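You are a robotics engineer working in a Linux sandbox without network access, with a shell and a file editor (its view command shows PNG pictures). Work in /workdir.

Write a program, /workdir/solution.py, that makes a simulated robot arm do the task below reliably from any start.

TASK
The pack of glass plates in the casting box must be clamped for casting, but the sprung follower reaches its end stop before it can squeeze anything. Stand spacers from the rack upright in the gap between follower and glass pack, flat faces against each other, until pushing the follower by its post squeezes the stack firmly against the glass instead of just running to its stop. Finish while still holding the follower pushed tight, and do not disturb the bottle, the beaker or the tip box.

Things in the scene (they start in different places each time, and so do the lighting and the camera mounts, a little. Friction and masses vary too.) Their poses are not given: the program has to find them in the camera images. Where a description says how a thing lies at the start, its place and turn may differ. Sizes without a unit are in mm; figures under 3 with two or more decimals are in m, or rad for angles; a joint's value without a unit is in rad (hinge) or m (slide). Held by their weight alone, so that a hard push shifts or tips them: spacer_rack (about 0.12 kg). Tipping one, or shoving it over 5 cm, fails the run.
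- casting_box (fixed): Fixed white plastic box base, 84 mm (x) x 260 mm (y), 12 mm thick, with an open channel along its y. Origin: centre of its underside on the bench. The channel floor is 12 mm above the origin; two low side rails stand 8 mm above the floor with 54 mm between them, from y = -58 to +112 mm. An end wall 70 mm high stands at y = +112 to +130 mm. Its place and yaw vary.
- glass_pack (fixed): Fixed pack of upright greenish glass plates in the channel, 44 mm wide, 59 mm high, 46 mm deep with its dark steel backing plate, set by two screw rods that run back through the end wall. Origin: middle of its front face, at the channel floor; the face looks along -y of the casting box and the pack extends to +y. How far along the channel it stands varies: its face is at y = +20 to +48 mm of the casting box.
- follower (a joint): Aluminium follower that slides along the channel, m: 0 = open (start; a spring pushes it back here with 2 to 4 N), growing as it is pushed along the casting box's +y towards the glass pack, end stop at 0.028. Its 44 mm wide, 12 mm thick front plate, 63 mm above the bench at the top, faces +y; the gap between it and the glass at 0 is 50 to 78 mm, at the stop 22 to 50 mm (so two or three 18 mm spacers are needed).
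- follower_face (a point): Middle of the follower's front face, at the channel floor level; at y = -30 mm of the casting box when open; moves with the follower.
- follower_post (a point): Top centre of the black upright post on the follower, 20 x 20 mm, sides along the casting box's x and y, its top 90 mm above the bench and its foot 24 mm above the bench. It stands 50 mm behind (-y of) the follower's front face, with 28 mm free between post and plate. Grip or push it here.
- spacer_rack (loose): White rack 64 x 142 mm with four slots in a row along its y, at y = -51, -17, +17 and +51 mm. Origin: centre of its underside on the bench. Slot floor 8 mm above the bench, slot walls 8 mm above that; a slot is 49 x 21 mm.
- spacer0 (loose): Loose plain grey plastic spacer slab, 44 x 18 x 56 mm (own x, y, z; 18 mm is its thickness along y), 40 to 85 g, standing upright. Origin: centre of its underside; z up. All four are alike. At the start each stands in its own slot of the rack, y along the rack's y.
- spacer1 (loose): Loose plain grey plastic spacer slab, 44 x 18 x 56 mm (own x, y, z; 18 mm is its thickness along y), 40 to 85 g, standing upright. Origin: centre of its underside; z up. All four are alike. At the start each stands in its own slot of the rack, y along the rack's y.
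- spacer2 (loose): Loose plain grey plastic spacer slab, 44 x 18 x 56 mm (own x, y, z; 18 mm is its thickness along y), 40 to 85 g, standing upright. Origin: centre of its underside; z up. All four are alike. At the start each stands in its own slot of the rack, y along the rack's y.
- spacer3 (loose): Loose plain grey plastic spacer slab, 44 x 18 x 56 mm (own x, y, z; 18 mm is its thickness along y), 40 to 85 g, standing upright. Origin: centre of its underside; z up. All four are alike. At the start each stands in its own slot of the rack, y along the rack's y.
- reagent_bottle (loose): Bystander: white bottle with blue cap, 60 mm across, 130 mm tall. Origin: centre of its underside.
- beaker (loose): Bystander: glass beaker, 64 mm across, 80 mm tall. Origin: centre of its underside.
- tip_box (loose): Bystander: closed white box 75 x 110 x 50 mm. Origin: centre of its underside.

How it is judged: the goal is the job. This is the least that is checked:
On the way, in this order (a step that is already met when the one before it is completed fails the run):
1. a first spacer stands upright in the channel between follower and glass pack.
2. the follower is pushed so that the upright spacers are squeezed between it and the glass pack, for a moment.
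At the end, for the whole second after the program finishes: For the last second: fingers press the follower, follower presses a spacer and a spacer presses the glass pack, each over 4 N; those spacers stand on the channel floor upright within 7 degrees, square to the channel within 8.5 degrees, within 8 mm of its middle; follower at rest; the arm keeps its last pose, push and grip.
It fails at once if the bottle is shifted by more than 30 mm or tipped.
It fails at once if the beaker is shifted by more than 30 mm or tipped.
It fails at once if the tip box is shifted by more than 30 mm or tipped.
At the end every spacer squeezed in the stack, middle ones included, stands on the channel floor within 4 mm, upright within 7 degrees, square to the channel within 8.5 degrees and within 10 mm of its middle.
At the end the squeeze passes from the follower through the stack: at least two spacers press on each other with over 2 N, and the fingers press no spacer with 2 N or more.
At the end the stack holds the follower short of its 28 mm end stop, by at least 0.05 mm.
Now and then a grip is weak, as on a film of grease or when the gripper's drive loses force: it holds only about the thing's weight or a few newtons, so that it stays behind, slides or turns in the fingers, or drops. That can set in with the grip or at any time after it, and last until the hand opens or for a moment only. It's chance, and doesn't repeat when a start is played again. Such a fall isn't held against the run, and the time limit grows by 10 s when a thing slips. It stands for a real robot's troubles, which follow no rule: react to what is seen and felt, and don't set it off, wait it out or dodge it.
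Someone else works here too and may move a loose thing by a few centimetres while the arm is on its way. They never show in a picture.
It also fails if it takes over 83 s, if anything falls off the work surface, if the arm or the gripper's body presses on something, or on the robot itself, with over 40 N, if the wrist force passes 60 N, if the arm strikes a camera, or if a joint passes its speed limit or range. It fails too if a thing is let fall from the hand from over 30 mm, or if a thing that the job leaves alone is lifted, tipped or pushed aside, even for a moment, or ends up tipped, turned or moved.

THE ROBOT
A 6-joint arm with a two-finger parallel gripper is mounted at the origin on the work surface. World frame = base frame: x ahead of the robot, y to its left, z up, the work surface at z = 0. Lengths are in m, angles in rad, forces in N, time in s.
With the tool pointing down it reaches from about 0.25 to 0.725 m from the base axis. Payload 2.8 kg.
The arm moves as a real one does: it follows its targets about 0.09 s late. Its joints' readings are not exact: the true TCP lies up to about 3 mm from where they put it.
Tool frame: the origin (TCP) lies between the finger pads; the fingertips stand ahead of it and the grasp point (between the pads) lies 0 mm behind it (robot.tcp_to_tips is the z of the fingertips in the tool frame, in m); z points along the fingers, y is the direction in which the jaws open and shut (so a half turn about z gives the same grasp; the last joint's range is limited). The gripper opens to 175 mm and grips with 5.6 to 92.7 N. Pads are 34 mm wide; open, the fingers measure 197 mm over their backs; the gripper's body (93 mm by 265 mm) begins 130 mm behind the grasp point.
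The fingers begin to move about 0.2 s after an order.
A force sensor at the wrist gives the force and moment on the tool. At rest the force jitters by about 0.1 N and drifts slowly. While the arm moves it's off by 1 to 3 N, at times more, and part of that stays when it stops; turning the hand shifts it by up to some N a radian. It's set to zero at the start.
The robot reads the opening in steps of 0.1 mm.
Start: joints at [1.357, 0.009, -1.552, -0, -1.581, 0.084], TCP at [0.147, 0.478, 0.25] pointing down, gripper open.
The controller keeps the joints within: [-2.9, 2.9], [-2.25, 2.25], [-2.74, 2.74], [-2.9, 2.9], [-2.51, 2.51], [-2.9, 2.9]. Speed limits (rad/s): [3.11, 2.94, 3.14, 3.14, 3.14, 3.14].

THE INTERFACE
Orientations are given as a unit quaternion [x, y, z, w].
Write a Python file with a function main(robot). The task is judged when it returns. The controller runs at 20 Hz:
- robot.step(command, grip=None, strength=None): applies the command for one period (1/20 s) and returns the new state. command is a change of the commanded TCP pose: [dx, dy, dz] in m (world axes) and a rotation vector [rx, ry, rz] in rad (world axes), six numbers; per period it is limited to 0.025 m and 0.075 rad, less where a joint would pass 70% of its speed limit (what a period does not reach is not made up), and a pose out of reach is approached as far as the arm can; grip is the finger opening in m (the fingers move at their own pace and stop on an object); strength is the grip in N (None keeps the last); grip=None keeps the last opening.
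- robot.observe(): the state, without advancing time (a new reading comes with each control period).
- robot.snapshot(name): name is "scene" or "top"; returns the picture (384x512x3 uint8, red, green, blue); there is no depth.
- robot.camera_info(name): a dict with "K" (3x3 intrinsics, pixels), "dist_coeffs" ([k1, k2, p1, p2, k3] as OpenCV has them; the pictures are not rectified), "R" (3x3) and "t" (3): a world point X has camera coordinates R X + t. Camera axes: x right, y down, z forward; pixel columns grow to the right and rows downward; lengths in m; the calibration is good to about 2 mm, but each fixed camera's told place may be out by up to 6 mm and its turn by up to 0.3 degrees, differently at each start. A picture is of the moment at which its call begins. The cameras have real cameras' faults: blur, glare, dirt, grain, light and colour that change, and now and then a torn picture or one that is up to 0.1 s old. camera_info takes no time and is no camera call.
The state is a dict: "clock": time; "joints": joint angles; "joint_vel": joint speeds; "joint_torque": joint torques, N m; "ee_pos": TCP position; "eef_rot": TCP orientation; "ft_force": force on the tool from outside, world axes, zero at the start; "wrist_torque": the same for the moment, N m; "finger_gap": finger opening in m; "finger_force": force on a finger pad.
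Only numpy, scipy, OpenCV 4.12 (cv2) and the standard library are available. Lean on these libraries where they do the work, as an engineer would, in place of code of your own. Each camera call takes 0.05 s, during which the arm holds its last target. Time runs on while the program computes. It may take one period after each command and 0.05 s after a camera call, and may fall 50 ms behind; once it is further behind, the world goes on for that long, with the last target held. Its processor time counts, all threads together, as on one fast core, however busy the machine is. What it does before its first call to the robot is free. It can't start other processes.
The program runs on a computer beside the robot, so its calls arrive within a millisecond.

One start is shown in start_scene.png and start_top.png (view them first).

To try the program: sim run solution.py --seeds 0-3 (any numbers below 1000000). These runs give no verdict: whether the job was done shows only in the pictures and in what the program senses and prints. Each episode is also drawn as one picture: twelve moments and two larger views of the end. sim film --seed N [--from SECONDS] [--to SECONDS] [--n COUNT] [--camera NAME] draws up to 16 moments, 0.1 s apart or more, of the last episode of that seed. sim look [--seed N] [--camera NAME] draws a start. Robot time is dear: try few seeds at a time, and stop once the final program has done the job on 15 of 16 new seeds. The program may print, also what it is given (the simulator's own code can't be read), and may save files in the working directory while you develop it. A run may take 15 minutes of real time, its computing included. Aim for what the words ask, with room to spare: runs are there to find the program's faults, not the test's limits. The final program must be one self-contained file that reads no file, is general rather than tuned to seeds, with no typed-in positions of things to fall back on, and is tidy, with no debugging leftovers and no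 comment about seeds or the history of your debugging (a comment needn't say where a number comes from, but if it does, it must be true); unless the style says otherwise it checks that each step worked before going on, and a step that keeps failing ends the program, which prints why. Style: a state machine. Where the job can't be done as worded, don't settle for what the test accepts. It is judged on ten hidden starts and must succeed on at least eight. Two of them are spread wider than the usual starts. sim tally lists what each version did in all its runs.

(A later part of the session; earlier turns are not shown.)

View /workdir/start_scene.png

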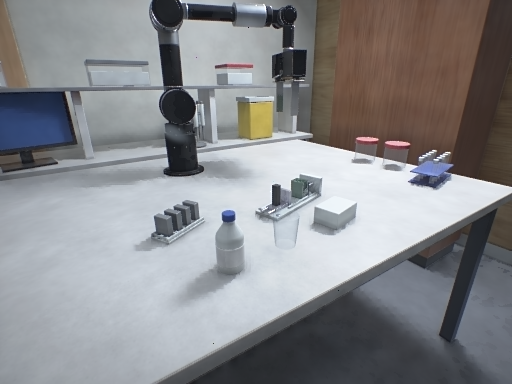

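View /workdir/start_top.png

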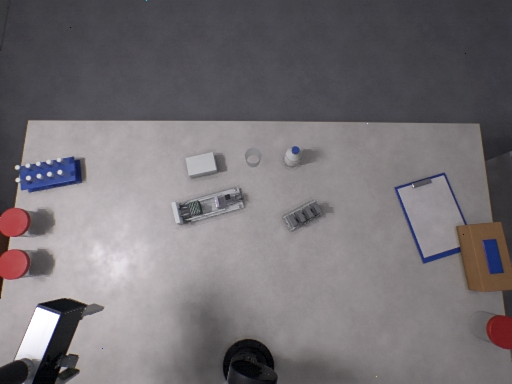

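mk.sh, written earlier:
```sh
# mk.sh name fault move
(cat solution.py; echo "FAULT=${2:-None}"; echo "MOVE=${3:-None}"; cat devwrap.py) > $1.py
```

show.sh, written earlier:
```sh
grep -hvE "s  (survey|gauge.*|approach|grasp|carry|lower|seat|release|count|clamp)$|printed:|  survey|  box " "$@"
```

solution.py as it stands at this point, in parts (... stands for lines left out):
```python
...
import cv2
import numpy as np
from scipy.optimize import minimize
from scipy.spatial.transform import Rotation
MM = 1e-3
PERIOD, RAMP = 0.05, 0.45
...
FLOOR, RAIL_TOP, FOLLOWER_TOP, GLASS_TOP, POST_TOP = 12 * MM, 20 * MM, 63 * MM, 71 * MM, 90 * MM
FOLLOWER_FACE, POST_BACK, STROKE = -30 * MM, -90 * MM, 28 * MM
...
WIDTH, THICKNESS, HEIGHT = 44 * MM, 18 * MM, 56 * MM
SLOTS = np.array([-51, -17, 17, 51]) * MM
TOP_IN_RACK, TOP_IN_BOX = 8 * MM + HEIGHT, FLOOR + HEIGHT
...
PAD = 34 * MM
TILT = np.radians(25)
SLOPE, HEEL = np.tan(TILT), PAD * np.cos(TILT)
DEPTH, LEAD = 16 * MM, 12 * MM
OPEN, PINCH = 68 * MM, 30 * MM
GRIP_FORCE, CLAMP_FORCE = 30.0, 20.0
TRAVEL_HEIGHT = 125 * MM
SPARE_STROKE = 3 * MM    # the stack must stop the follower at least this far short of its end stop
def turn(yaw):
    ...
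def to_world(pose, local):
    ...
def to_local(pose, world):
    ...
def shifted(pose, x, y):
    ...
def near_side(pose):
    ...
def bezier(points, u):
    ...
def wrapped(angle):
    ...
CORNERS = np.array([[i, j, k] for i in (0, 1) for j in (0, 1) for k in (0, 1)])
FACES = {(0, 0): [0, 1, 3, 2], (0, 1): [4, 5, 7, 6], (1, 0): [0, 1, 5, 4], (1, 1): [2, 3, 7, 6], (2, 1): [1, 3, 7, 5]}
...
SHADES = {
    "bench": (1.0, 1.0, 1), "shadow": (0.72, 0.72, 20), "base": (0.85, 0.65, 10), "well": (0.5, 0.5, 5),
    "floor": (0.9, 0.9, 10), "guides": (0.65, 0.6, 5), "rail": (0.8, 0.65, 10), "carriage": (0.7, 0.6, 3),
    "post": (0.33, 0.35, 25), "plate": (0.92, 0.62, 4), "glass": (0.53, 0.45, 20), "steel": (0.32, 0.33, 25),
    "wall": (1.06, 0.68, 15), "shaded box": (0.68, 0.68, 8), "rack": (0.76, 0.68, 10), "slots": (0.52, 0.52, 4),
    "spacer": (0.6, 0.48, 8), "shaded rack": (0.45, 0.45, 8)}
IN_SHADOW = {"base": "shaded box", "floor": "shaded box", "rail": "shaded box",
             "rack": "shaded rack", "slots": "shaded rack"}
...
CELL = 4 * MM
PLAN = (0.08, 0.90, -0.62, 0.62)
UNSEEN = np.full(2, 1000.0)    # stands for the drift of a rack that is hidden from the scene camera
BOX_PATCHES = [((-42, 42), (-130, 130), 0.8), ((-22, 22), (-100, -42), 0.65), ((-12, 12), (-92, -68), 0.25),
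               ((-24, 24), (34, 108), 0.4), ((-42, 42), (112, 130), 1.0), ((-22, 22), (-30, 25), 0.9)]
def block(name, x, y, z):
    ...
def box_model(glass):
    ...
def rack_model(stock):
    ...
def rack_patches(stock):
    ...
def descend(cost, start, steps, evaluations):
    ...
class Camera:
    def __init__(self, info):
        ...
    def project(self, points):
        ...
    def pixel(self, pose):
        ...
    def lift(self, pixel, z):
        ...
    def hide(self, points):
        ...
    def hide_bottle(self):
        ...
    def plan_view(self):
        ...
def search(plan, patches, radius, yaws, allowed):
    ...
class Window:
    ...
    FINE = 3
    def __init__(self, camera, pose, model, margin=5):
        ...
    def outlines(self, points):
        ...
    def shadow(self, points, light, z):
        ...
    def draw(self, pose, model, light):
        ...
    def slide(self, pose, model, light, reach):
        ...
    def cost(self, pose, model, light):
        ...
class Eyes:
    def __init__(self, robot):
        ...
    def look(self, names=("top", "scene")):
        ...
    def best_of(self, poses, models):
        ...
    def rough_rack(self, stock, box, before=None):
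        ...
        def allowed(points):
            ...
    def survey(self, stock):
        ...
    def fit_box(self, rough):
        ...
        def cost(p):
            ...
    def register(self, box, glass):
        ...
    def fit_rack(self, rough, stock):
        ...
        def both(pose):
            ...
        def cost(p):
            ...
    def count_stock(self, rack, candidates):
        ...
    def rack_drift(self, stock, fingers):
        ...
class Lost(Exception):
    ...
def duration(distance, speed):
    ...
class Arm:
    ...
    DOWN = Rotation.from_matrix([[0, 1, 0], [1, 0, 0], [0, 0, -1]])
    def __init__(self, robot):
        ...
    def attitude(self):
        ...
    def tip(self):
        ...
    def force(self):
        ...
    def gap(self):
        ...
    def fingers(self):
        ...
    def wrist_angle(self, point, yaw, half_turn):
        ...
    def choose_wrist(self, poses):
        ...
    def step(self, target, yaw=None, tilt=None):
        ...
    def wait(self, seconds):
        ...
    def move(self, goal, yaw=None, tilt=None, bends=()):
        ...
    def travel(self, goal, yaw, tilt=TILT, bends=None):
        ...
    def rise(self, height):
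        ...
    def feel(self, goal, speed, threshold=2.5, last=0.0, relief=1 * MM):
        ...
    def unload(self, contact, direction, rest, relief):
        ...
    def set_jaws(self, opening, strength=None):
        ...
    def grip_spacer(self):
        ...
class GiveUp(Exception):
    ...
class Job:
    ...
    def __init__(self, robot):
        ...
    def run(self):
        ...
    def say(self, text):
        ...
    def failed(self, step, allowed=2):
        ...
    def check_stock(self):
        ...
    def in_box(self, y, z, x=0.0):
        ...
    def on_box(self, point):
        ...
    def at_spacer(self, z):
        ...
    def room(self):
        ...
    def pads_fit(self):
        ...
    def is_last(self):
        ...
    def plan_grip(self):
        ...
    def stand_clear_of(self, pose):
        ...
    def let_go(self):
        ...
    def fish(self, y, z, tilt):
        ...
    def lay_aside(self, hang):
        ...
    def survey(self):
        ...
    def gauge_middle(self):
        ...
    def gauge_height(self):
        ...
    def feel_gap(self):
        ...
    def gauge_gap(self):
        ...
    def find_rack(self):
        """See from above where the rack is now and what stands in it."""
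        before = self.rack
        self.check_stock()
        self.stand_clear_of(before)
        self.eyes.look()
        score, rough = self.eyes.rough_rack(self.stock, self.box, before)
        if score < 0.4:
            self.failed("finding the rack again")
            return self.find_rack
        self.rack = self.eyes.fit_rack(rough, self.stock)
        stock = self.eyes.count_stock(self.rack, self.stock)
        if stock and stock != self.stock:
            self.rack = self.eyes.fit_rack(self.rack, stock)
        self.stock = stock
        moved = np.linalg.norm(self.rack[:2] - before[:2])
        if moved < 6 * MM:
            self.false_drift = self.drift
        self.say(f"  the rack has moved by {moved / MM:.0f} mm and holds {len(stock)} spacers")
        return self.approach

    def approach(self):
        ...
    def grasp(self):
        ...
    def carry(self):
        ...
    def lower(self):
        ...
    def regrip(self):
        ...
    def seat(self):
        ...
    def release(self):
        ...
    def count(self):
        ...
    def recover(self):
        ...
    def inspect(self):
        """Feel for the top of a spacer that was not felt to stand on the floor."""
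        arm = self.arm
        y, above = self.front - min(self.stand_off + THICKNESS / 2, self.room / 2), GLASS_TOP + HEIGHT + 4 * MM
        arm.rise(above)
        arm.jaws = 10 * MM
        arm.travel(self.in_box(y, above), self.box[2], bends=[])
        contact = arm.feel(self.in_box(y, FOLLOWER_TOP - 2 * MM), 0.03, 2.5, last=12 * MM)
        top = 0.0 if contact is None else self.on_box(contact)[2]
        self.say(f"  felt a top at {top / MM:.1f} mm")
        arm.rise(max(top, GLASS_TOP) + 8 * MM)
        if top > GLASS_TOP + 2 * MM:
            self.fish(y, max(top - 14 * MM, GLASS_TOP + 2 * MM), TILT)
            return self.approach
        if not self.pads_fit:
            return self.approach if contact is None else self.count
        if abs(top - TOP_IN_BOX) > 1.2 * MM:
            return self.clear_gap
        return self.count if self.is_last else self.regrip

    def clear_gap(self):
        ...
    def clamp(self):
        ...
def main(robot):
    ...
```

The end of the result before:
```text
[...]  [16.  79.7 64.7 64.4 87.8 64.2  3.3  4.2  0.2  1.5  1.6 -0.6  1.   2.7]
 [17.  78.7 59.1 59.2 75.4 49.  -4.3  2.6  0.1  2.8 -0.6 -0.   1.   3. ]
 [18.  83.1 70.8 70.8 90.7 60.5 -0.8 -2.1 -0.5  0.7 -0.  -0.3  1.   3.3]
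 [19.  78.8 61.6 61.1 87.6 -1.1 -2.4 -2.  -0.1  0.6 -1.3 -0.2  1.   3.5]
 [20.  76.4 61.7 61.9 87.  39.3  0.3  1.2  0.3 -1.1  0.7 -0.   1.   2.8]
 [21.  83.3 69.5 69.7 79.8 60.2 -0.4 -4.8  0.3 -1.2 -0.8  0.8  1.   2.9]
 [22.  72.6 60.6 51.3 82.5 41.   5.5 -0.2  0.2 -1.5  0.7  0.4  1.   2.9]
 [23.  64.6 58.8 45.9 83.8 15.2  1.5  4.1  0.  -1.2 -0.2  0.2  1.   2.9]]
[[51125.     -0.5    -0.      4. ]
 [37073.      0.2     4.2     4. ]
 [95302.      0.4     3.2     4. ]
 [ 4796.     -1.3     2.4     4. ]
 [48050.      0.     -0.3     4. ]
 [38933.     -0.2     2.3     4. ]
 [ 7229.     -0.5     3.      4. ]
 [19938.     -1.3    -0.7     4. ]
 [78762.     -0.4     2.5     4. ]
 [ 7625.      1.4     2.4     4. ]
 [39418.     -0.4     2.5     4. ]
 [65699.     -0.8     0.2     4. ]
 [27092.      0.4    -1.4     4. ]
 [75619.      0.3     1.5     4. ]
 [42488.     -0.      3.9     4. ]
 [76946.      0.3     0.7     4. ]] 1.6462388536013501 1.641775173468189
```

```bash
cd /workdir; sed -i 's/if score < 0.4:/if score < 0.3:/' solution.py; bash mk.sh fa "(0,lambda j,p,s:s=='carry' and abs(p[0])<9 and abs(p[1])<50)" "(0,[-0.02,0.025,-0.1])"; sed -i 's/if abs(top - TOP_IN_BOX) > 1.2 \* MM:/if True:/' fa.py; sim run fa.py --seeds 16 > a.txt; bash show.sh a.txt
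sed -i '/self.say(f"  down at/d; /self.say(f"  lead error/d; /self.say(f"  lost at/d; /self.say(f"  felt a top/d' solution.py; awk 'length>120{print FILENAME": "FNR}' solution.py; python3 -m pyflakes solution.py; sed -n '1,75p;395,690p' solution.py
```

```text
seed 16: ran (68.1 s, 1.7 s of it while the program computed)
  peaks (forces smoothed over 0.04 s; joint_speed as a share of its limit): {'wrist_N': 24.48, 'joint_speed': 0.42}
     12.0 s    the gap is 56.1 mm: 2 spacers
           rack [ 574.4 -166.8   28.1] [ 8.6 -2.2]
           BELIEF MOVED
     15.1 s    failed at seeing the rack in its place
     15.1 s  find_rack
           rack [ 574.2 -167.    28.1] [ 8.  -1.7]
     17.4 s    the rack has moved by 32 mm and holds 4 spacers
           INJECT [ -6.52751462   6.2115347  140.06172918]
     25.8 s    failed at holding a spacer
     25.8 s  recover
     25.8 s    lost at [ -0.37601118   6.14569822 138.7921377 ] [ 69.72068613 471.31549252 138.74937585]
     25.8 s  inspect
     29.9 s    felt a top at 0.0 mm
     30.1 s  clear_gap
     46.4 s    down at -4.6696567434556524e-05 False
     47.4 s    lead error 2.0
     59.0 s    down at 0.0028254355204954257 True
     66.8 s    pushing with 21.2 N at 19.1 mm of stroke, 20.1 mm expected
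     66.8 s  done: the follower holds the stack against the glass
    logs/22859.pkl j6 [-1.98  0.08]
seed 16 drawn, picture: /workdir/pics/film_49_16.png
1 run
solution.py: 548
"""Clamp the glass pack: stand spacers in the casting box and hold the follower pushed against them.

The cameras find the casting box and the rack. Touching the box gives its exact place and the size of the gap,
and corrects the cameras. The pads are wider than the last slot, so the hand is tilted and holds each spacer with
one corner of its pads, which lets it set every spacer right down on the channel floor.
"""
import cv2
import numpy as np
from scipy.optimize import minimize
from scipy.spatial.transform import Rotation

MM = 1e-3
PERIOD, RAMP = 0.05, 0.45

# Casting box: heights above the bench, places along its y.
FLOOR, RAIL_TOP, FOLLOWER_TOP, GLASS_TOP, POST_TOP = 12 * MM, 20 * MM, 63 * MM, 71 * MM, 90 * MM
FOLLOWER_FACE, POST_BACK, STROKE = -30 * MM, -90 * MM, 28 * MM
# Spacers and rack.
WIDTH, THICKNESS, HEIGHT = 44 * MM, 18 * MM, 56 * MM
SLOTS = np.array([-51, -17, 17, 51]) * MM
TOP_IN_RACK, TOP_IN_BOX = 8 * MM + HEIGHT, FLOOR + HEIGHT
# Hand.
PAD = 34 * MM
TILT = np.radians(25)
SLOPE, HEEL = np.tan(TILT), PAD * np.cos(TILT)
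DEPTH, LEAD = 16 * MM, 12 * MM
OPEN, PINCH = 68 * MM, 30 * MM
GRIP_FORCE, CLAMP_FORCE = 30.0, 20.0
TRAVEL_HEIGHT = 125 * MM
SPARE_STROKE = 3 * MM    # the stack must stop the follower at least this far short of its end stop


def turn(yaw):
    c, s = np.cos(yaw), np.sin(yaw)
    return np.array([[c, -s, 0.0], [s, c, 0.0], [0.0, 0.0, 1.0]])


def to_world(pose, local):
    """Points of a thing that stands at pose = (x, y, yaw), in world coordinates."""
    return np.asarray(local) @ turn(pose[2]).T + [pose[0], pose[1], 0.0]


def to_local(pose, world):
    return (np.asarray(world) - [pose[0], pose[1], 0.0]) @ turn(pose[2])


def shifted(pose, x, y):
    return np.r_[to_world(pose, [x, y, 0.0])[:2], pose[2]]


def near_side(pose):
    """The direction across a thing that leads towards the robot."""
    across = turn(pose[2])[:, 0]
    return -np.copysign(1, across @ [pose[0], pose[1], 0.0]) * across


def bezier(points, u):
    points = np.asarray(points)
    while len(points) > 1:
        points = points[:-1] + u * np.diff(points, axis=0)
    return points[0]


def wrapped(angle):
    return (angle + np.pi) % (2 * np.pi) - np.pi


# ---------------------------------------------------------------------------------------------------- vision

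CORNERS = np.array([[i, j, k] for i in (0, 1) for j in (0, 1) for k in (0, 1)])
FACES = {(0, 0): [0, 1, 3, 2], (0, 1): [4, 5, 7, 6], (1, 0): [0, 1, 5, 4], (1, 1): [2, 3, 7, 6], (2, 1): [1, 3, 7, 5]}
# Brightness of top and sides against the bench's, and how many pixels that expectation is worth.
SHADES = {
    "bench": (1.0, 1.0, 1), "shadow": (0.72, 0.72, 20), "base": (0.85, 0.65, 10), "well": (0.5, 0.5, 5),
    "floor": (0.9, 0.9, 10), "guides": (0.65, 0.6, 5), "rail": (0.8, 0.65, 10), "carriage": (0.7, 0.6, 3),
        wide = Window(self.scene, before, model, 20)
        if wide.visible < 0.35:
            return UNSEEN
        _, found = wide.slide(before, model, self.light, 16)
        start = min(before, found, key=lambda pose: wide.cost(pose, model, self.light))
        window = Window(self.scene, start, model)
        now = descend(lambda p: window.cost(np.r_[p, before[2]], model, self.light), start[:2], [0.004, 0.003], 40)
        return self.scene.pixel(now) - self.scene.pixel(before)


# ------------------------------------------------------------------------------------------------------- arm

class Lost(Exception):
    """The spacer has left the fingers."""


def duration(distance, speed):
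    """Time for a move that speeds up and slows down over RAMP seconds each, or over half of a short move."""
    cruise = distance / speed
    return cruise + RAMP if cruise > RAMP else 2 * np.sqrt(cruise * RAMP)


class Arm:
    """Steers the tip: the corner of the pads that leads towards the glass and is lowest when the hand is tilted.

    At yaw 0 the jaws close along world x, and a tilt leans the hand towards world +y.
    """
    DOWN = Rotation.from_matrix([[0, 1, 0], [1, 0, 0], [0, 0, -1]])

    def __init__(self, robot):
        self.robot = robot
        self.state = robot.observe()
        self.corner = np.array([PAD / 2, 0.0, robot.tcp_to_tips])
        self.jaws, self.strength = self.state["finger_gap"], GRIP_FORCE
        self.carrying = self.weakened = False
        self.half_turn = 0.0
        self.yaw, self.tilt = (Rotation.from_quat(self.state["eef_rot"]) * self.DOWN.inv()).as_euler("ZYX")[0], 0.0
        self.target = self.tip
        self.sent = self.state["ee_pos"].copy(), Rotation.from_quat(self.state["eef_rot"])

    @property
    def attitude(self):
        return Rotation.from_quat(self.state["eef_rot"]) * Rotation.from_euler("z", self.half_turn)

    @property
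    def tip(self):
        return self.state["ee_pos"] + self.attitude.apply(self.corner)

    @property
    def force(self):
        return np.array(self.state["ft_force"])

    @property
    def gap(self):
        return self.state["finger_gap"]

    def fingers(self):
        """Points that enclose both fingers."""
        reach = self.gap / 2 + 14 * MM
        points = [[x, y, z] for x in (-0.02, 0.02) for y in (-reach, reach) for z in (0.014, -0.13)]
        return self.state["ee_pos"] + self.attitude.apply(points)

    def wrist_angle(self, point, yaw, half_turn):
        """About where the last joint stands when the hand is over the point."""
        return wrapped(np.arctan2(point[1], point[0]) - yaw - np.pi / 2 + half_turn)

    def choose_wrist(self, poses):
        """Turn the hand by half a turn for the whole job if the last joint would come near its limit otherwise."""
        plain, turned = (max(abs(self.wrist_angle(p, p[2], half)) for p in poses) for half in (0.0, np.pi))
        if not self.half_turn and plain > 2.55 and turned < plain:
            self.half_turn = np.pi
            self.yaw += np.pi
            self.target = self.tip

    def step(self, target, yaw=None, tilt=None):
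        self.target = np.array(target, float)
        self.yaw, self.tilt = self.yaw if yaw is None else yaw, self.tilt if tilt is None else tilt
        attitude = Rotation.from_euler("ZX", [self.yaw, -self.tilt]) * self.DOWN
        position = self.target - attitude.apply(self.corner)
        attitude = attitude * Rotation.from_euler("z", self.half_turn)
        command = np.r_[position - self.sent[0], (attitude * self.sent[1].inv()).as_rotvec()]
        self.sent = position, attitude
        self.state = self.robot.step(command, grip=self.jaws, strength=self.strength)
        if self.carrying:
            self.weakened |= self.state["finger_force"] < 0.75 * self.strength
            if self.gap < WIDTH - 5 * MM:
                self.carrying = False
                raise Lost

    def wait(self, seconds):
        """Hold still; returns the mean force over the last three periods."""
        forces = []
        for _ in range(round(seconds / PERIOD)):
            self.step(self.target)
            forces.append(self.force)
        return np.mean(forces[-3:], axis=0)

    def move(self, goal, yaw=None, tilt=None, bends=()):
        """Glide along a Bezier curve that the points in `bends` shape."""
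        points = np.array([self.target, *bends, goal])
        yaw0, tilt0 = self.yaw, self.tilt
        swing, lean = 0.0, 0.0 if tilt is None else tilt - tilt0
        if yaw is not None:
            swing = (self.wrist_angle(self.target, yaw0, self.half_turn) - self.wrist_angle(goal, yaw, self.half_turn)
                     + np.arctan2(goal[1], goal[0]) - np.arctan2(self.target[1], self.target[0]))

        knots = np.linspace(0, 1, 21)
        samples = [bezier(points, u) for u in knots]
        lengths = np.r_[0, np.cumsum(np.linalg.norm(np.diff(samples, axis=0), axis=1) + 1e-9)]
        seconds = max(duration(lengths[-1], 0.44), duration(np.hypot(swing, lean), 1.1), 3 * PERIOD)
        times = np.arange(PERIOD / 2, seconds + PERIOD, PERIOD)
        speeds = np.sin(np.minimum(np.minimum(times, times[::-1]) / min(RAMP, seconds / 2), 1) * np.pi / 2) ** 2
        for u in np.cumsum(speeds) / speeds.sum():
            self.step(bezier(points, np.interp(u * lengths[-1], lengths, knots)), yaw0 + u * swing, tilt0 + u * lean)

    def travel(self, goal, yaw, tilt=TILT, bends=None):
        """A long move over the bench, after which any part of it that the controller cut short is made up."""
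        if bends is None:
            bends = [np.r_[p[:2], max(p[2], 0.19)] for p in (self.target, goal)]
        self.move(goal, yaw, tilt, bends)
        self.wait(0.25)
        for _ in range(3):
            attitude = Rotation.from_quat(self.state["eef_rot"])
            if np.linalg.norm(self.tip - goal) < 2.5 * MM and (attitude * self.sent[1].inv()).magnitude() < 0.02:
                return
            self.wait(0.3)
            self.sent = self.state["ee_pos"].copy(), Rotation.from_quat(self.state["eef_rot"])
            self.target = self.tip
            self.move(goal)
            self.wait(0.25)

    def rise(self, height):
        if height > self.target[2]:
            self.move(np.r_[self.target[:2], height])

    def feel(self, goal, speed, threshold=2.5, last=0.0, relief=1 * MM):
        """Go straight to the goal, slowly over the last stretch, unless something is in the way.

        Returns the tip's place at the contact, after backing off from it by `relief` if that is given.
        """
        rest = self.wait(0.15)
        start = self.target
        length = np.linalg.norm(goal - start)
        direction = (goal - start) / max(length, 1e-9)
        gone = pace = 0.0
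        while gone <= length + 3 * pace:
            pace = min(pace + 0.5 * MM, (speed if length - gone > last else min(speed, 0.01)) * PERIOD)
            gone += pace
            self.step(start + direction * min(gone, length))
            change = self.force - rest
            if -change @ direction > threshold or np.linalg.norm(change) > 4 * threshold + 4:
                contact = self.tip
                if relief is not None:
                    self.unload(self.target - direction * ((self.target - contact) @ direction), direction, rest, relief)
                return contact
        return None

    def unload(self, contact, direction, rest, relief):
        """Friction in the joints keeps the arm pressing after a small retreat, so aim further back until it lets up."""
        for back in np.linspace(2.5, 5, 8) * MM:
            self.step(contact - direction * back)
            if (rest - self.force) @ direction < 1.2:
                break
        self.step(contact - direction * relief)

    def set_jaws(self, opening, strength=None):
        """Move the fingers, gently if a strength of grip is given, until they stand still; returns their gap."""
        self.carrying = False
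        self.strength = strength or self.strength
        gaps, self.jaws = [], self.gap
        for _ in range(50):
            self.jaws = max(opening, self.jaws - (5 if strength else 50) * MM)
            self.step(self.target)
            gaps.append(self.gap)
            stalled = len(gaps) >= 8 and np.ptp(gaps[-3:]) < 0.25 * MM
            if abs(self.gap - opening) < 1.5 * MM or stalled:
                break
        self.jaws = opening
        return self.gap

    def grip_spacer(self):
        self.carrying = abs(self.set_jaws(PINCH, GRIP_FORCE) - WIDTH) < 2.5 * MM
        self.weakened = False
        return self.carrying


# ------------------------------------------------------------------------------------------------------- job

class GiveUp(Exception):
    pass


class Job:
    """The state machine: each state is a method that returns the next state, or None when the job is done."""

    def __init__(self, robot):
        self.arm, self.eyes = Arm(robot), Eyes(robot)
        self.failures = {}
        self.box = self.rack = None
        self.box_height = 0.0             # the height at which the arm feels the bench under the box
        self.glass = self.front = None    # along the box's y: the glass face, and the face of the stack so far
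        self.credible_gaps = []           # sizes of the gap that have been seen or felt
        self.needed = self.placed = 0
        self.stock = [0, 1, 2, 3]         # slots that hold a spacer
        self.rack_bias = 0.0              # along the rack's y: where spacers are felt, less where they are seen
        self.drift = np.zeros(2)          # how far the rack last seemed to have moved in the scene picture
        self.false_drift = np.zeros(2)    # a drift that a look from above has just shown to be no move
        self.taken = None                 # the slot that the held spacer came from
        self.depth = self.lead = None     # the tip is this far below the spacer's top and behind its front face
        self.undisturbed = False          # the spacer reached the floor lying in the fingers as it was taken
        self.stand_off = None             # room left between the held spacer and the stack
        self.sidesteps = []               # shifts along the channel after meeting an edge of the gap

    def run(self):
        state = self.survey
        try:
            while state is not None:
                self.say(state.__name__)
                try:
                    state = state()
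                except Lost:
                    self.failed("holding a spacer", 4)
                    state = self.recover
            self.say("done: the follower holds the stack against the glass")
        except GiveUp as reason:
            self.say(f"gave up: {reason}")

    def say(self, text):
        print(f"{self.arm.state['clock']:5.1f} s  {text}")

    def failed(self, step, allowed=2):
        self.failures[step] = self.failures.get(step, 0) + 1
        self.say(f"  failed at {step}")
        if self.failures[step] > allowed:
            raise GiveUp(f"{step} failed {self.failures[step]} times")

    def check_stock(self):
        if not self.stock:
            raise GiveUp("no spacer is left standing in the rack")

    def in_box(self, y, z, x=0.0):
        return to_world(self.box, [x, y, z + self.box_height])

    def on_box(self, point):
        return to_local(self.box, point) - [0, 0, self.box_height]

    def at_spacer(self, z):
        y = SLOTS[self.stock[0]] + self.rack_bias + THICKNESS / 2 - self.lead
        return to_world(self.rack, [0, y, z + self.box_height])

    @property
    def room(self):
        return self.front - FOLLOWER_FACE

    @property
    def pads_fit(self):
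        """The upright pads can reach the floor in what is left of the gap."""
        return self.room > PAD + 5 * MM

    @property
    def is_last(self):
        return self.placed == self.needed - 1

    def plan_grip(self):
        """As deep a grip as lets the pads' corner down between stack and follower, and the middle of its leeway."""
        if self.is_last:
            step = TOP_IN_BOX - FOLLOWER_TOP
            self.depth = np.clip((self.room - 5 * MM + step / SLOPE) / (SLOPE + 1 / SLOPE), 9 * MM, DEPTH)
            self.stand_off = min((self.room - THICKNESS) / 2, 5 * MM)
            middle = (self.depth * SLOPE + self.room - (self.depth - step) / SLOPE) / 2
            self.lead = min(middle - self.stand_off, 10 * MM)
        else:
            self.depth, self.lead = DEPTH, LEAD
            self.stand_off = 8 * MM if self.placed == 0 else 4 * MM

    def stand_clear_of(self, pose):
        """Swing the arm out of the top camera's view of a thing."""
        bearing = np.arctan2(pose[1], pose[0])
        bearing -= np.copysign(0.95, bearing)
        self.arm.jaws = OPEN
        self.arm.rise(POST_TOP)
        self.arm.travel(turn(bearing) @ [0.42, 0, 0.17], bearing, 0.0)

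    def let_go(self):
        self.arm.set_jaws(WIDTH + 12 * MM)
        self.arm.rise(POST_TOP + 10 * MM)

    def fish(self, y, z, tilt):
        """Close wide jaws across the channel, and take away whatever they catch."""
        arm = self.arm
        arm.jaws = 90 * MM
        arm.travel(self.in_box(y, max(z + 22 * MM, GLASS_TOP + 15 * MM)), self.box[2], tilt, bends=[])
        arm.feel(self.in_box(y, z), 0.03, 4.0, relief=2 * MM)
        hang = min(self.on_box(arm.tip)[2] - FLOOR, HEIGHT + 5 * MM)
        if arm.set_jaws(4 * MM, GRIP_FORCE) > THICKNESS - 4 * MM:
            self.lay_aside(hang)
```

```bash
cd /workdir; python3 - <<'E'
s=open('solution.py').read()
a='''                    self.unload(self.target - direction * ((self.target - contact) @ direction), direction, rest, relief)
'''
b='''                    overshoot = (self.target - contact) @ direction
                    self.unload(self.target - direction * overshoot, direction, rest, relief)
'''
assert a in s; s=s.replace(a,b)
s=s.replace('"""Friction in the joints keeps the arm pressing after a small retreat, so aim further back until it lets up."""','"""The arm keeps pressing after a small retreat, so aim further back until the force lets up."""')
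s=s.replace("DEPTH, LEAD = 16 * MM, 12 * MM\n","DEPTH, LEAD = 16 * MM, 12 * MM    # the usual grip: the pads' corner below the spacer's top and behind its front face\n")
s=s.replace("    def in_box(self, y, z, x=0.0):\n        return to_world(self.box, [x, y,","    def in_box(self, y, z):\n        return to_world(self.box, [0, y,")
open('solution.py','w').write(s)
E
bash mk.sh fa; cat >> fa.py <<'E'
_lower=Job.lower; _once=[]
def lower(self):
    if _once: return _lower(self)
    _once.append(1); a=self.arm
    a.move(self.in_box(FOLLOWER_FACE+0.022,0.12),tilt=-0.35); a.move(self.in_box(FOLLOWER_FACE+0.022,0.071)); a.wait(.3)
    a.set_jaws(0.06); a.wait(.5); a.rise(.12); raise Lost
Job.lower=lower
E
sim run fa.py --seeds 4 > a.txt; bash show.sh a.txt; sim film --seed 4 --from 20 --to 46 --n 12 --camera scene
```

```text
seed 4: ran (83.37 s, 2.12 s of it while the program computed)
  peaks (forces smoothed over 0.04 s; joint_speed as a share of its limit): {'wrist_N': 23.39, 'joint_speed': 0.46}
     14.0 s    the gap is 76.2 mm: 3 spacers
           rack [457.4 177.5 -19.7] [-0.5 -2.1]
     24.4 s    failed at holding a spacer
     24.4 s  recover
     24.6 s  inspect
     30.0 s  clear_gap
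     34.4 s    laying a spacer aside
     66.4 s    failed at getting a firm grip
     82.1 s    pushing with 21.0 N at 21.4 mm of stroke, 22.2 mm expected
     82.1 s  done: the follower holds the stack against the glass
    logs/48050.pkl j6 [-2.06  0.08]
seed 4 drawn, picture: /workdir/pics/film_50_4.png
1 run
picture: /workdir/pics/part_4_4.png
```

View /workdir/pics/film_50_4.png

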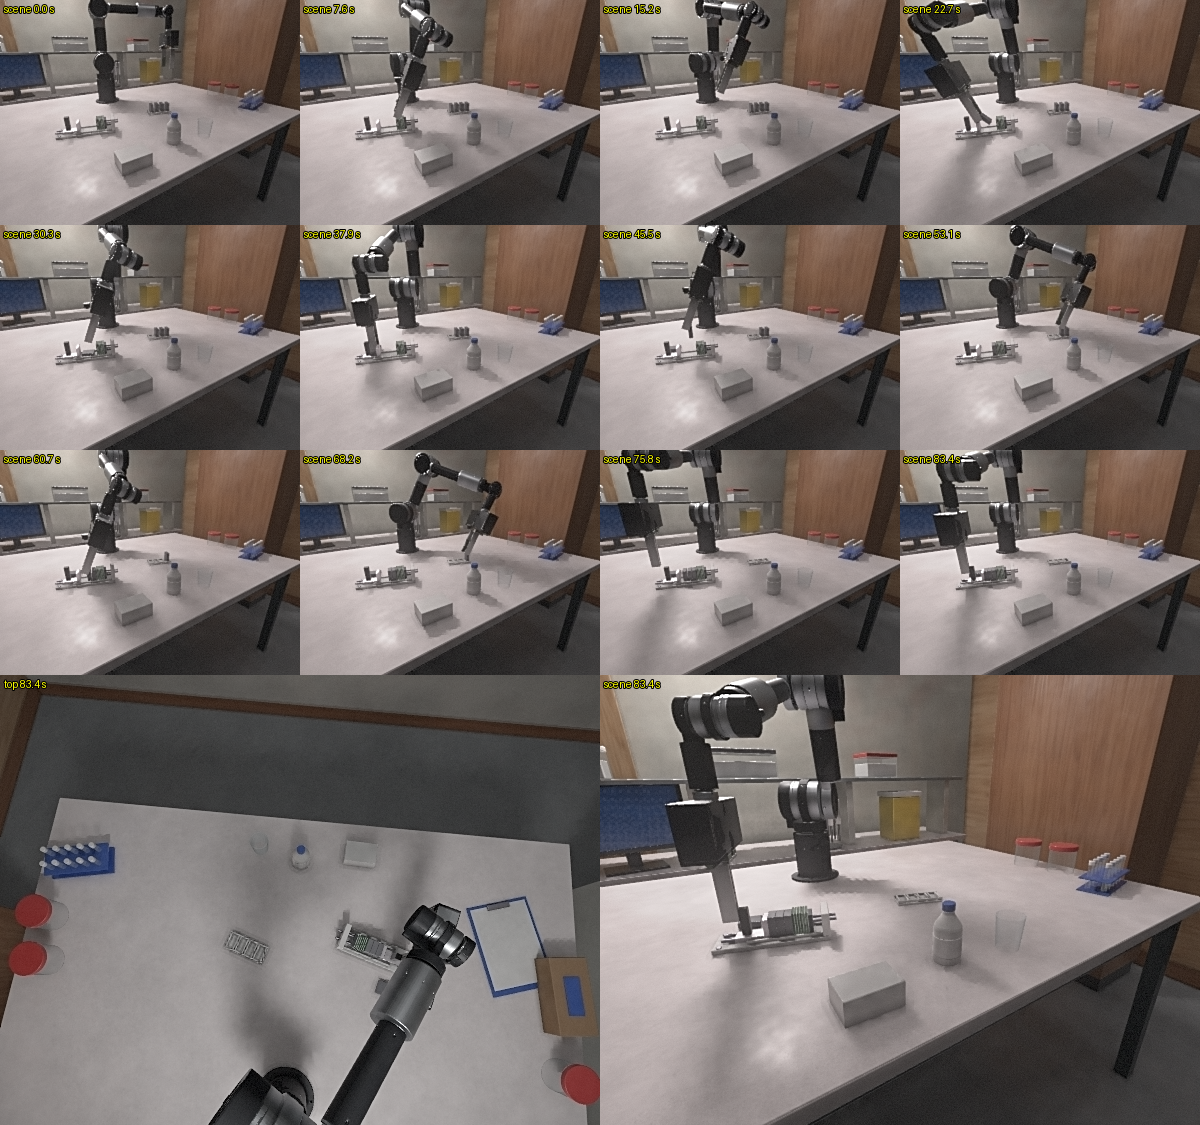

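```bash
cd /workdir; sim run solution.py --seeds 100-115 > final.txt; bash show.sh final.txt | sed 's/(forces smoothed.*limit)//' | grep -v drawn; sim tally | tail -2
```

```text
seed 100: ran (59.66 s, 1.76 s of it while the program computed)
  peaks : {'wrist_N': 21.65, 'joint_speed': 0.39}
     14.0 s    the gap is 78.5 mm: 3 spacers
     58.4 s    pushing with 20.7 N at 23.6 mm of stroke, 24.5 mm expected
     58.4 s  done: the follower holds the stack against the glass
seed 101: ran (57.84 s, 1.69 s of it while the program computed)
  peaks : {'wrist_N': 21.32, 'joint_speed': 0.37}
     12.9 s    the gap is 73.5 mm: 3 spacers
     56.5 s    pushing with 21.2 N at 18.8 mm of stroke, 19.5 mm expected
     56.5 s  done: the follower holds the stack against the glass
seed 102: ran (42.88 s, 1.68 s of it while the program computed)
  peaks : {'wrist_N': 22.16, 'joint_speed': 0.47}
     13.2 s    the gap is 54.2 mm: 2 spacers
     41.6 s    pushing with 21.3 N at 17.0 mm of stroke, 18.2 mm expected
     41.6 s  done: the follower holds the stack against the glass
seed 103: ran (56.23 s, 1.68 s of it while the program computed)
  peaks : {'wrist_N': 21.69, 'joint_speed': 0.42}
     12.5 s    the gap is 64.3 mm: 3 spacers
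     54.9 s    pushing with 20.9 N at 9.6 mm of stroke, 10.3 mm expected
     54.9 s  done: the follower holds the stack against the glass
seed 104: ran (45.83 s, 1.73 s of it while the program computed)
  peaks : {'wrist_N': 22.18, 'joint_speed': 0.41}
     13.3 s    the gap is 52.7 mm: 2 spacers
     44.5 s    pushing with 21.0 N at 15.9 mm of stroke, 16.7 mm expected
     44.5 s  done: the follower holds the stack against the glass
seed 105: ran (58.82 s, 1.97 s of it while the program computed)
  peaks : {'wrist_N': 23.25, 'joint_speed': 0.43}
     13.6 s    the gap is 66.3 mm: 3 spacers
     57.5 s    pushing with 21.3 N at 11.5 mm of stroke, 12.3 mm expected
     57.5 s  done: the follower holds the stack against the glass
seed 106: ran (54.79 s, 1.74 s of it while the program computed)
  peaks : {'wrist_N': 21.07, 'joint_speed': 0.34}
     13.0 s    the gap is 68.8 mm: 3 spacers
     53.5 s    pushing with 21.0 N at 13.7 mm of stroke, 14.8 mm expected
     53.5 s  done: the follower holds the stack against the glass
seed 107: ran (45.35 s, 1.8 s of it while the program computed)
  peaks : {'wrist_N': 23.5, 'joint_speed': 0.43}
     13.8 s    the gap is 57.5 mm: 2 spacers
     44.0 s    pushing with 21.1 N at 20.3 mm of stroke, 21.5 mm expected
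     44.0 s  done: the follower holds the stack against the glass
seed 108: ran (56.88 s, 1.78 s of it while the program computed)
  peaks : {'wrist_N': 21.52, 'joint_speed': 0.39}
     14.0 s    the gap is 66.0 mm: 3 spacers
     55.6 s    pushing with 20.5 N at 11.1 mm of stroke, 12.0 mm expected
     55.6 s  done: the follower holds the stack against the glass
seed 109: ran (58.08 s, 1.58 s of it while the program computed)
  peaks : {'wrist_N': 21.37, 'joint_speed': 0.44}
     13.0 s    the gap is 78.5 mm: 3 spacers
     29.3 s    failed at getting a firm grip
     56.8 s    pushing with 21.2 N at 23.6 mm of stroke, 24.5 mm expected
     56.8 s  done: the follower holds the stack against the glass
seed 110: ran (66.88 s, 2.28 s of it while the program computed)
  peaks : {'wrist_N': 21.52, 'joint_speed': 0.39}
     11.9 s    the gap is 65.7 mm: 3 spacers
     16.6 s    failed at getting a firm grip
     18.1 s    failed at getting a firm grip
     30.7 s    failed at seeing the rack in its place
     30.7 s  find_rack
     33.1 s    the rack has moved by 2 mm and holds 3 spacers
     38.4 s    failed at getting a firm grip
     65.6 s    pushing with 21.2 N at 10.7 mm of stroke, 11.7 mm expected
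     65.6 s  done: the follower holds the stack against the glass
seed 111: ran (45.3 s, 1.45 s of it while the program computed)
  peaks : {'wrist_N': 22.99, 'joint_speed': 0.45}
     13.6 s    the gap is 60.6 mm: 2 spacers
     44.0 s    pushing with 21.2 N at 23.4 mm of stroke, 24.6 mm expected
     44.0 s  done: the follower holds the stack against the glass
seed 112: ran (43.25 s, 1.15 s of it while the program computed)
  peaks : {'wrist_N': 22.84, 'joint_speed': 0.47}
     12.1 s    the gap is 52.0 mm: 2 spacers
     42.0 s    pushing with 21.2 N at 15.6 mm of stroke, 16.0 mm expected
     42.0 s  done: the follower holds the stack against the glass
seed 113: ran (58.23 s, 2.03 s of it while the program computed)
  peaks : {'wrist_N': 23.2, 'joint_speed': 0.41}
     13.7 s    the gap is 64.4 mm: 3 spacers
     56.9 s    pushing with 21.1 N at 9.7 mm of stroke, 10.4 mm expected
     56.9 s  done: the follower holds the stack against the glass
seed 114: ran (43.84 s, 1.89 s of it while the program computed)
  peaks : {'wrist_N': 22.55, 'joint_speed': 0.4}
     12.8 s    the gap is 55.4 mm: 2 spacers
     42.5 s    pushing with 21.5 N at 18.6 mm of stroke, 19.4 mm expected
     42.5 s  done: the follower holds the stack against the glass
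seed 115: ran (45.62 s, 2.67 s of it while the program computed)
  peaks : {'wrist_N': 22.93, 'joint_speed': 0.36}
     13.4 s    the gap is 55.1 mm: 2 spacers
     44.3 s    pushing with 21.1 N at 18.4 mm of stroke, 19.1 mm expected
     44.3 s  done: the follower holds the stack against the glass
16 run
version 13, fa.py: 1 runs, on seeds 4; peak wrist force 23 N, highest fall 19 mm, largest shift of a thing to be left alone 1 mm
version 14, solution.py as it stands: 16 runs, on seeds 100-115; peak wrist force 24 N, highest fall 0 mm, largest shift of a thing to be left alone 8 mm
```

```bash
cd /workdir; python3 - <<'E'
import cv2,glob,numpy as np
T=[]
for s in range(100,116):
    im=cv2.imread(glob.glob('pics/film_*_%d.png'%s)[0])[815:1030,670:1070].copy();im=cv2.resize(im,None,fx=1.25,fy=1.25,interpolation=cv2.INTER_CUBIC);cv2.putText(im,str(s),(5,260),0,.7,(0,0,255),2);T.append(im)
cv2.imwrite('v.png',np.vstack([np.hstack(T[i:i+4]) for i in range(0,16,4)]))
E
sim film --seed 110 --from 13 --to 42 --n 12 --camera scene
```

View /workdir/v.png

```text
picture: /workdir/pics/part_5_110.png
```

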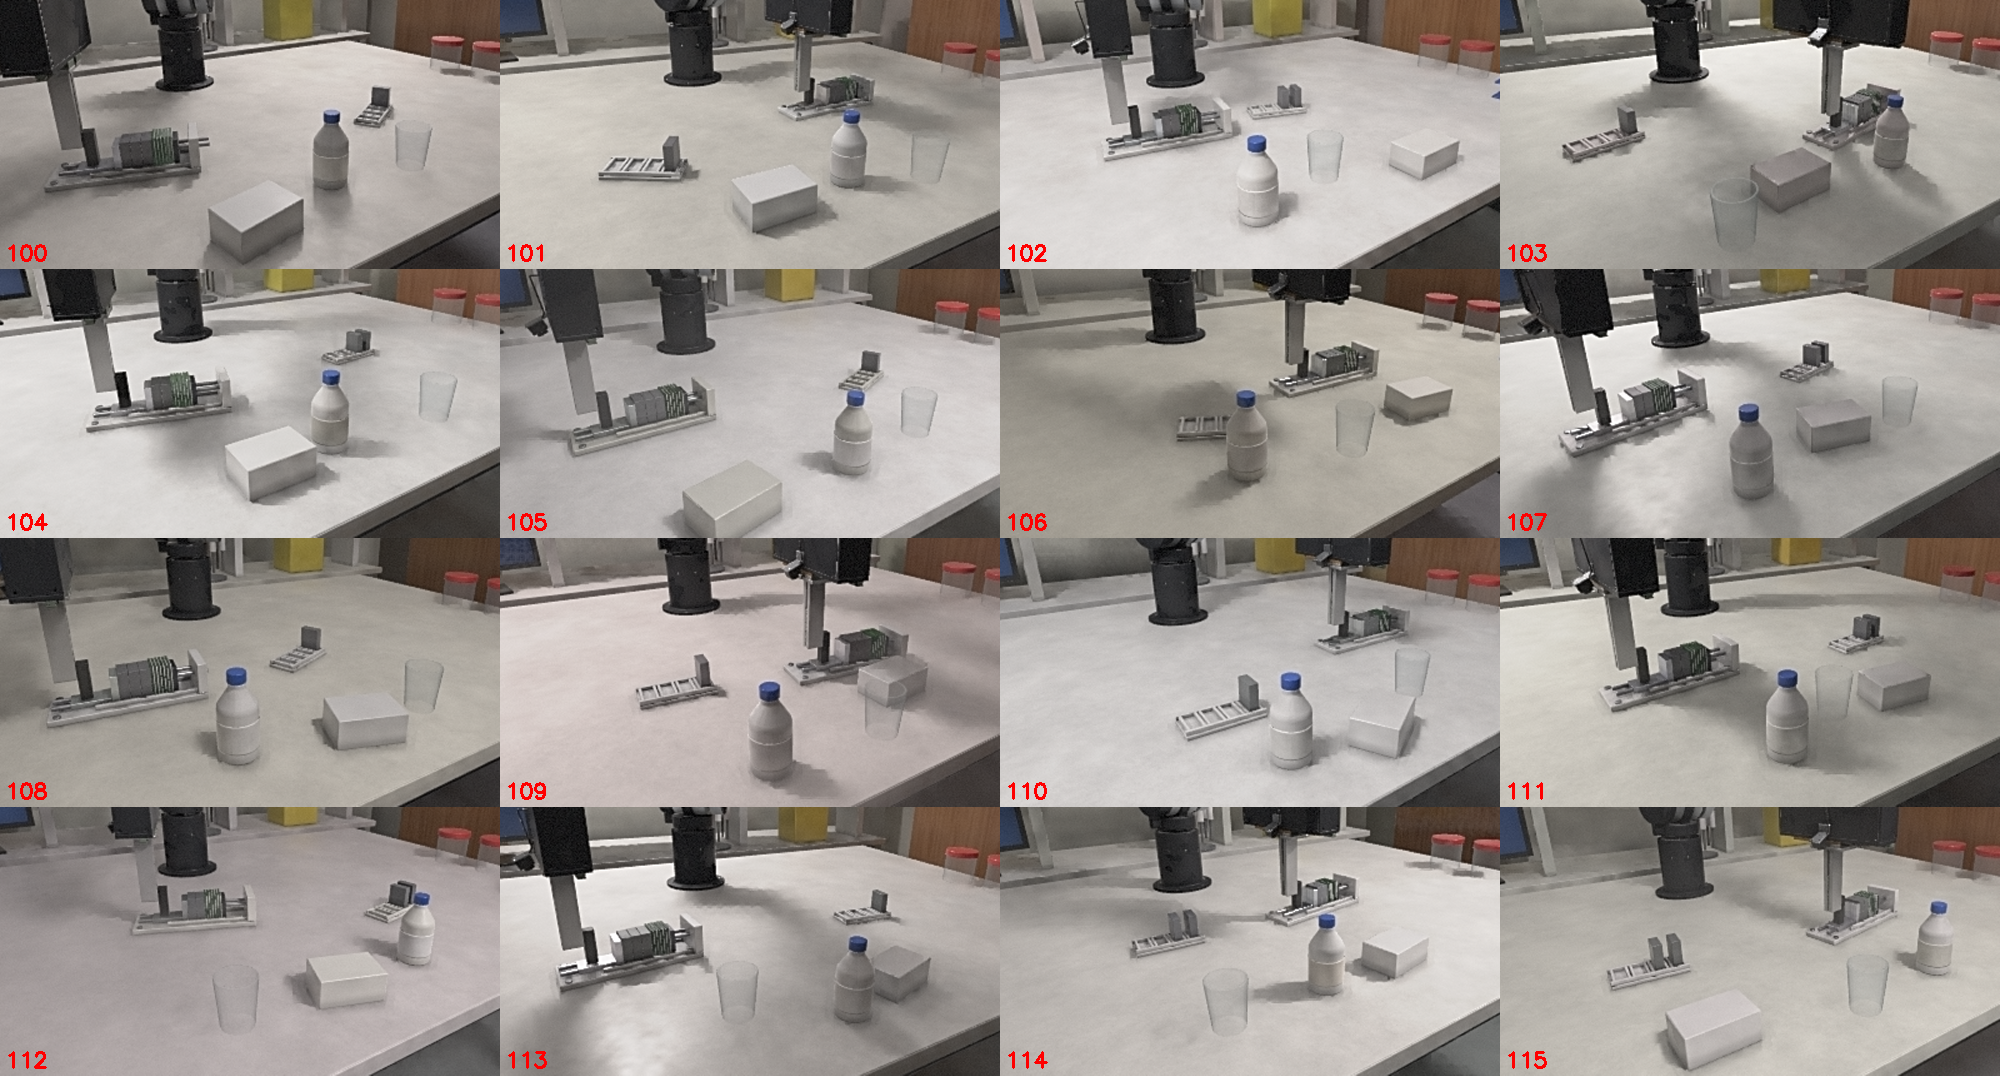

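```bash
cd /workdir; rm -f pics/part_*; for s in $(seq 100 115); do sim film --seed $s --n 2 --camera top >/dev/null; done; python3 - <<'E'
import cv2,glob,numpy as np
T=[]
for s in range(100,116):
    im=cv2.imread(glob.glob('pics/part_*_%d.png'%s)[0]);h,w=im.shape[:2]
    fw=h*4//3;a,b=[cv2.cvtColor(im[:,i*fw:(i+1)*fw],cv2.COLOR_BGR2GRAY).astype(np.float32) for i in(0,1)]
    o=np.dstack([a,a,b*np.median(a)/np.median(b)])[int(h*.3):int(h*.7),int(fw*.27):int(fw*.73)]
    o=cv2.resize(np.clip(o,0,255).astype(np.uint8),(490,320),interpolation=cv2.INTER_CUBIC);cv2.putText(o,str(s),(5,310),0,.7,(0,255,255),2);T.append(o)
print(im.shape)
cv2.imwrite('v.png',np.vstack([np.hstack(T[i:i+4]) for i in range(0,16,4)]))
E
grep -n "seed\|debug" solution.py; wc -l solution.py
```

View /workdir/v.png

```text
(450, 1200, 3)
997 solution.py
```

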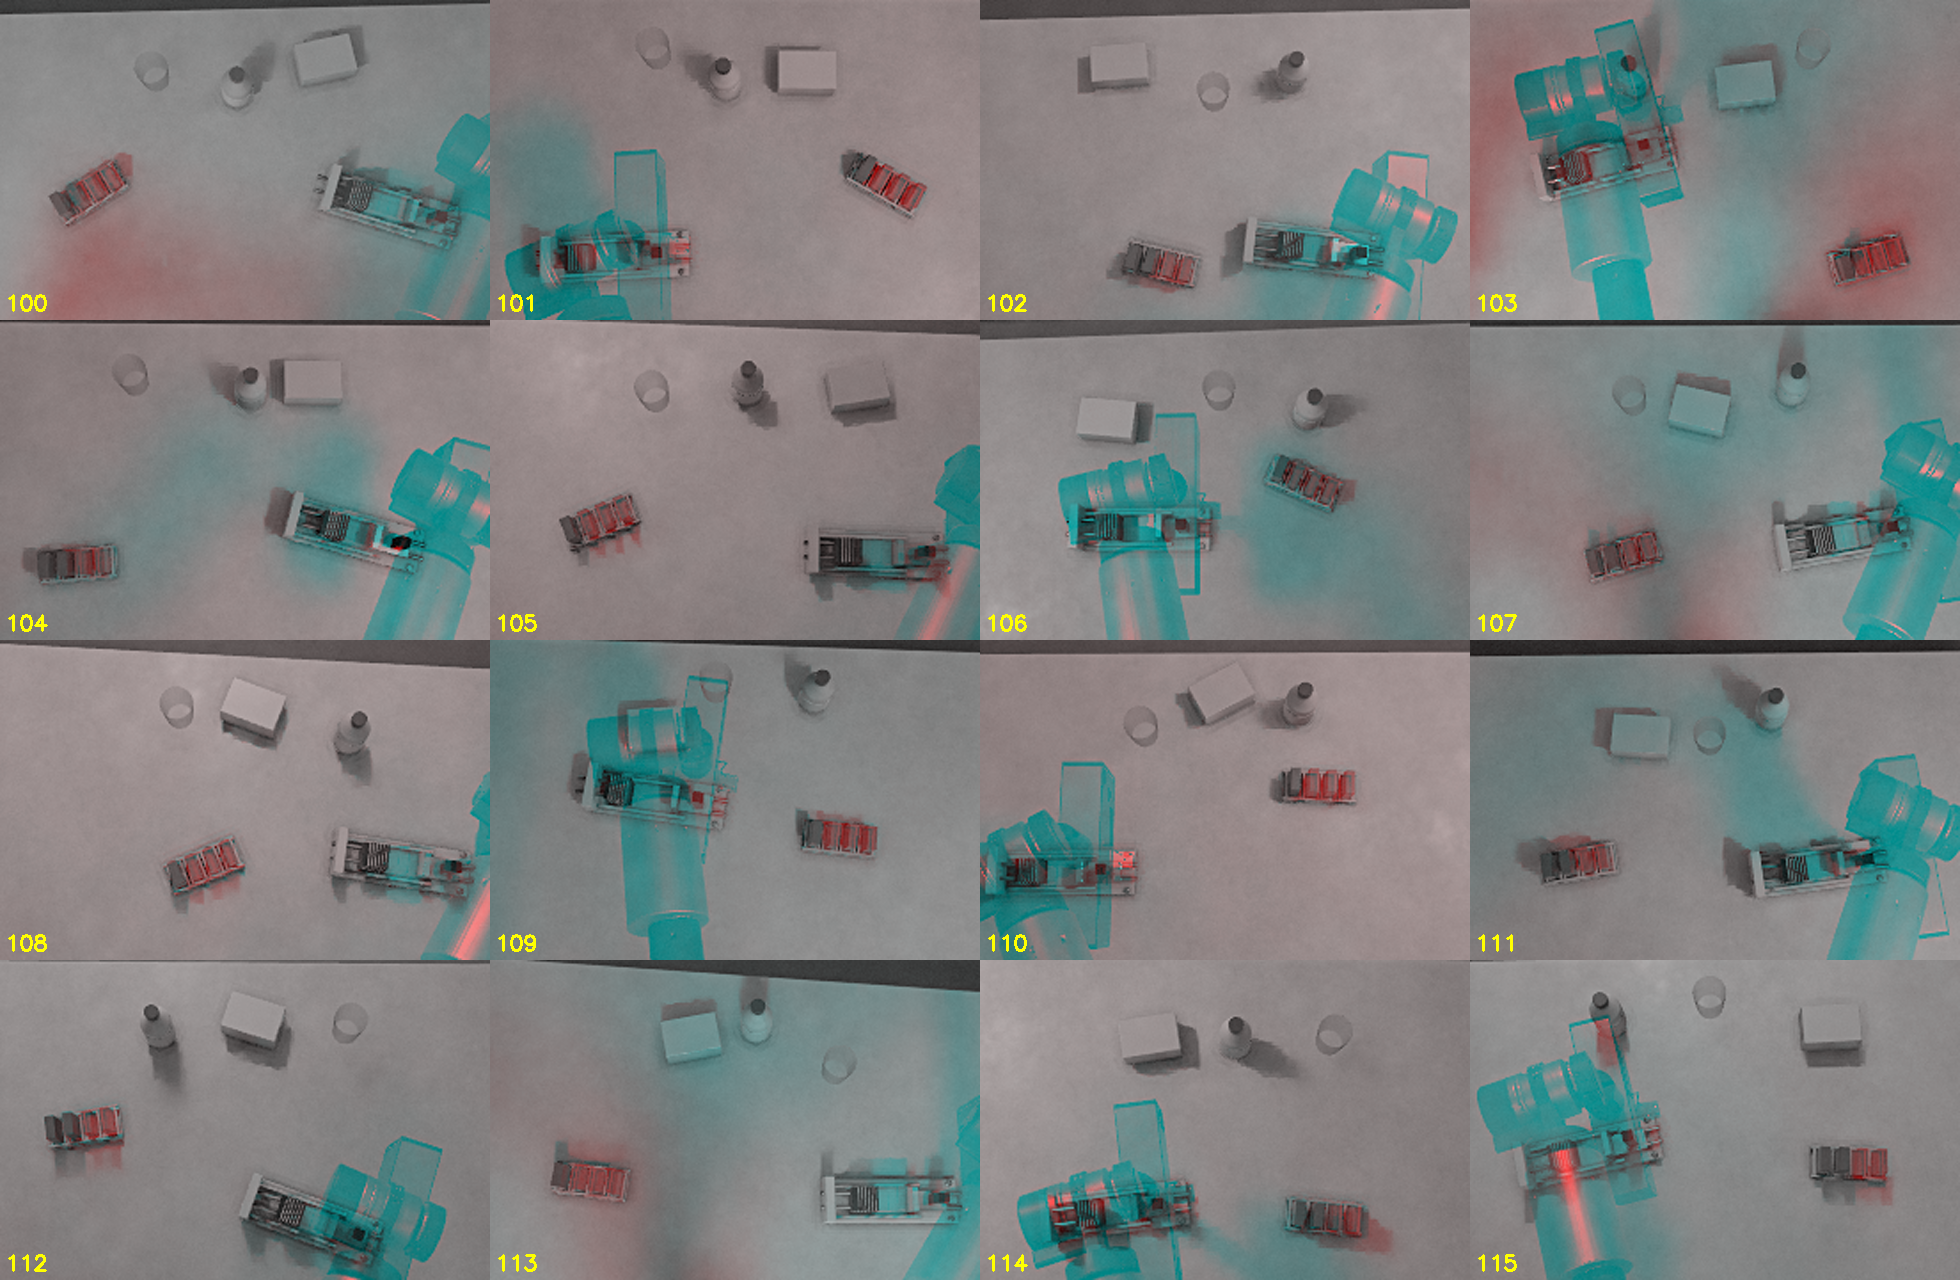

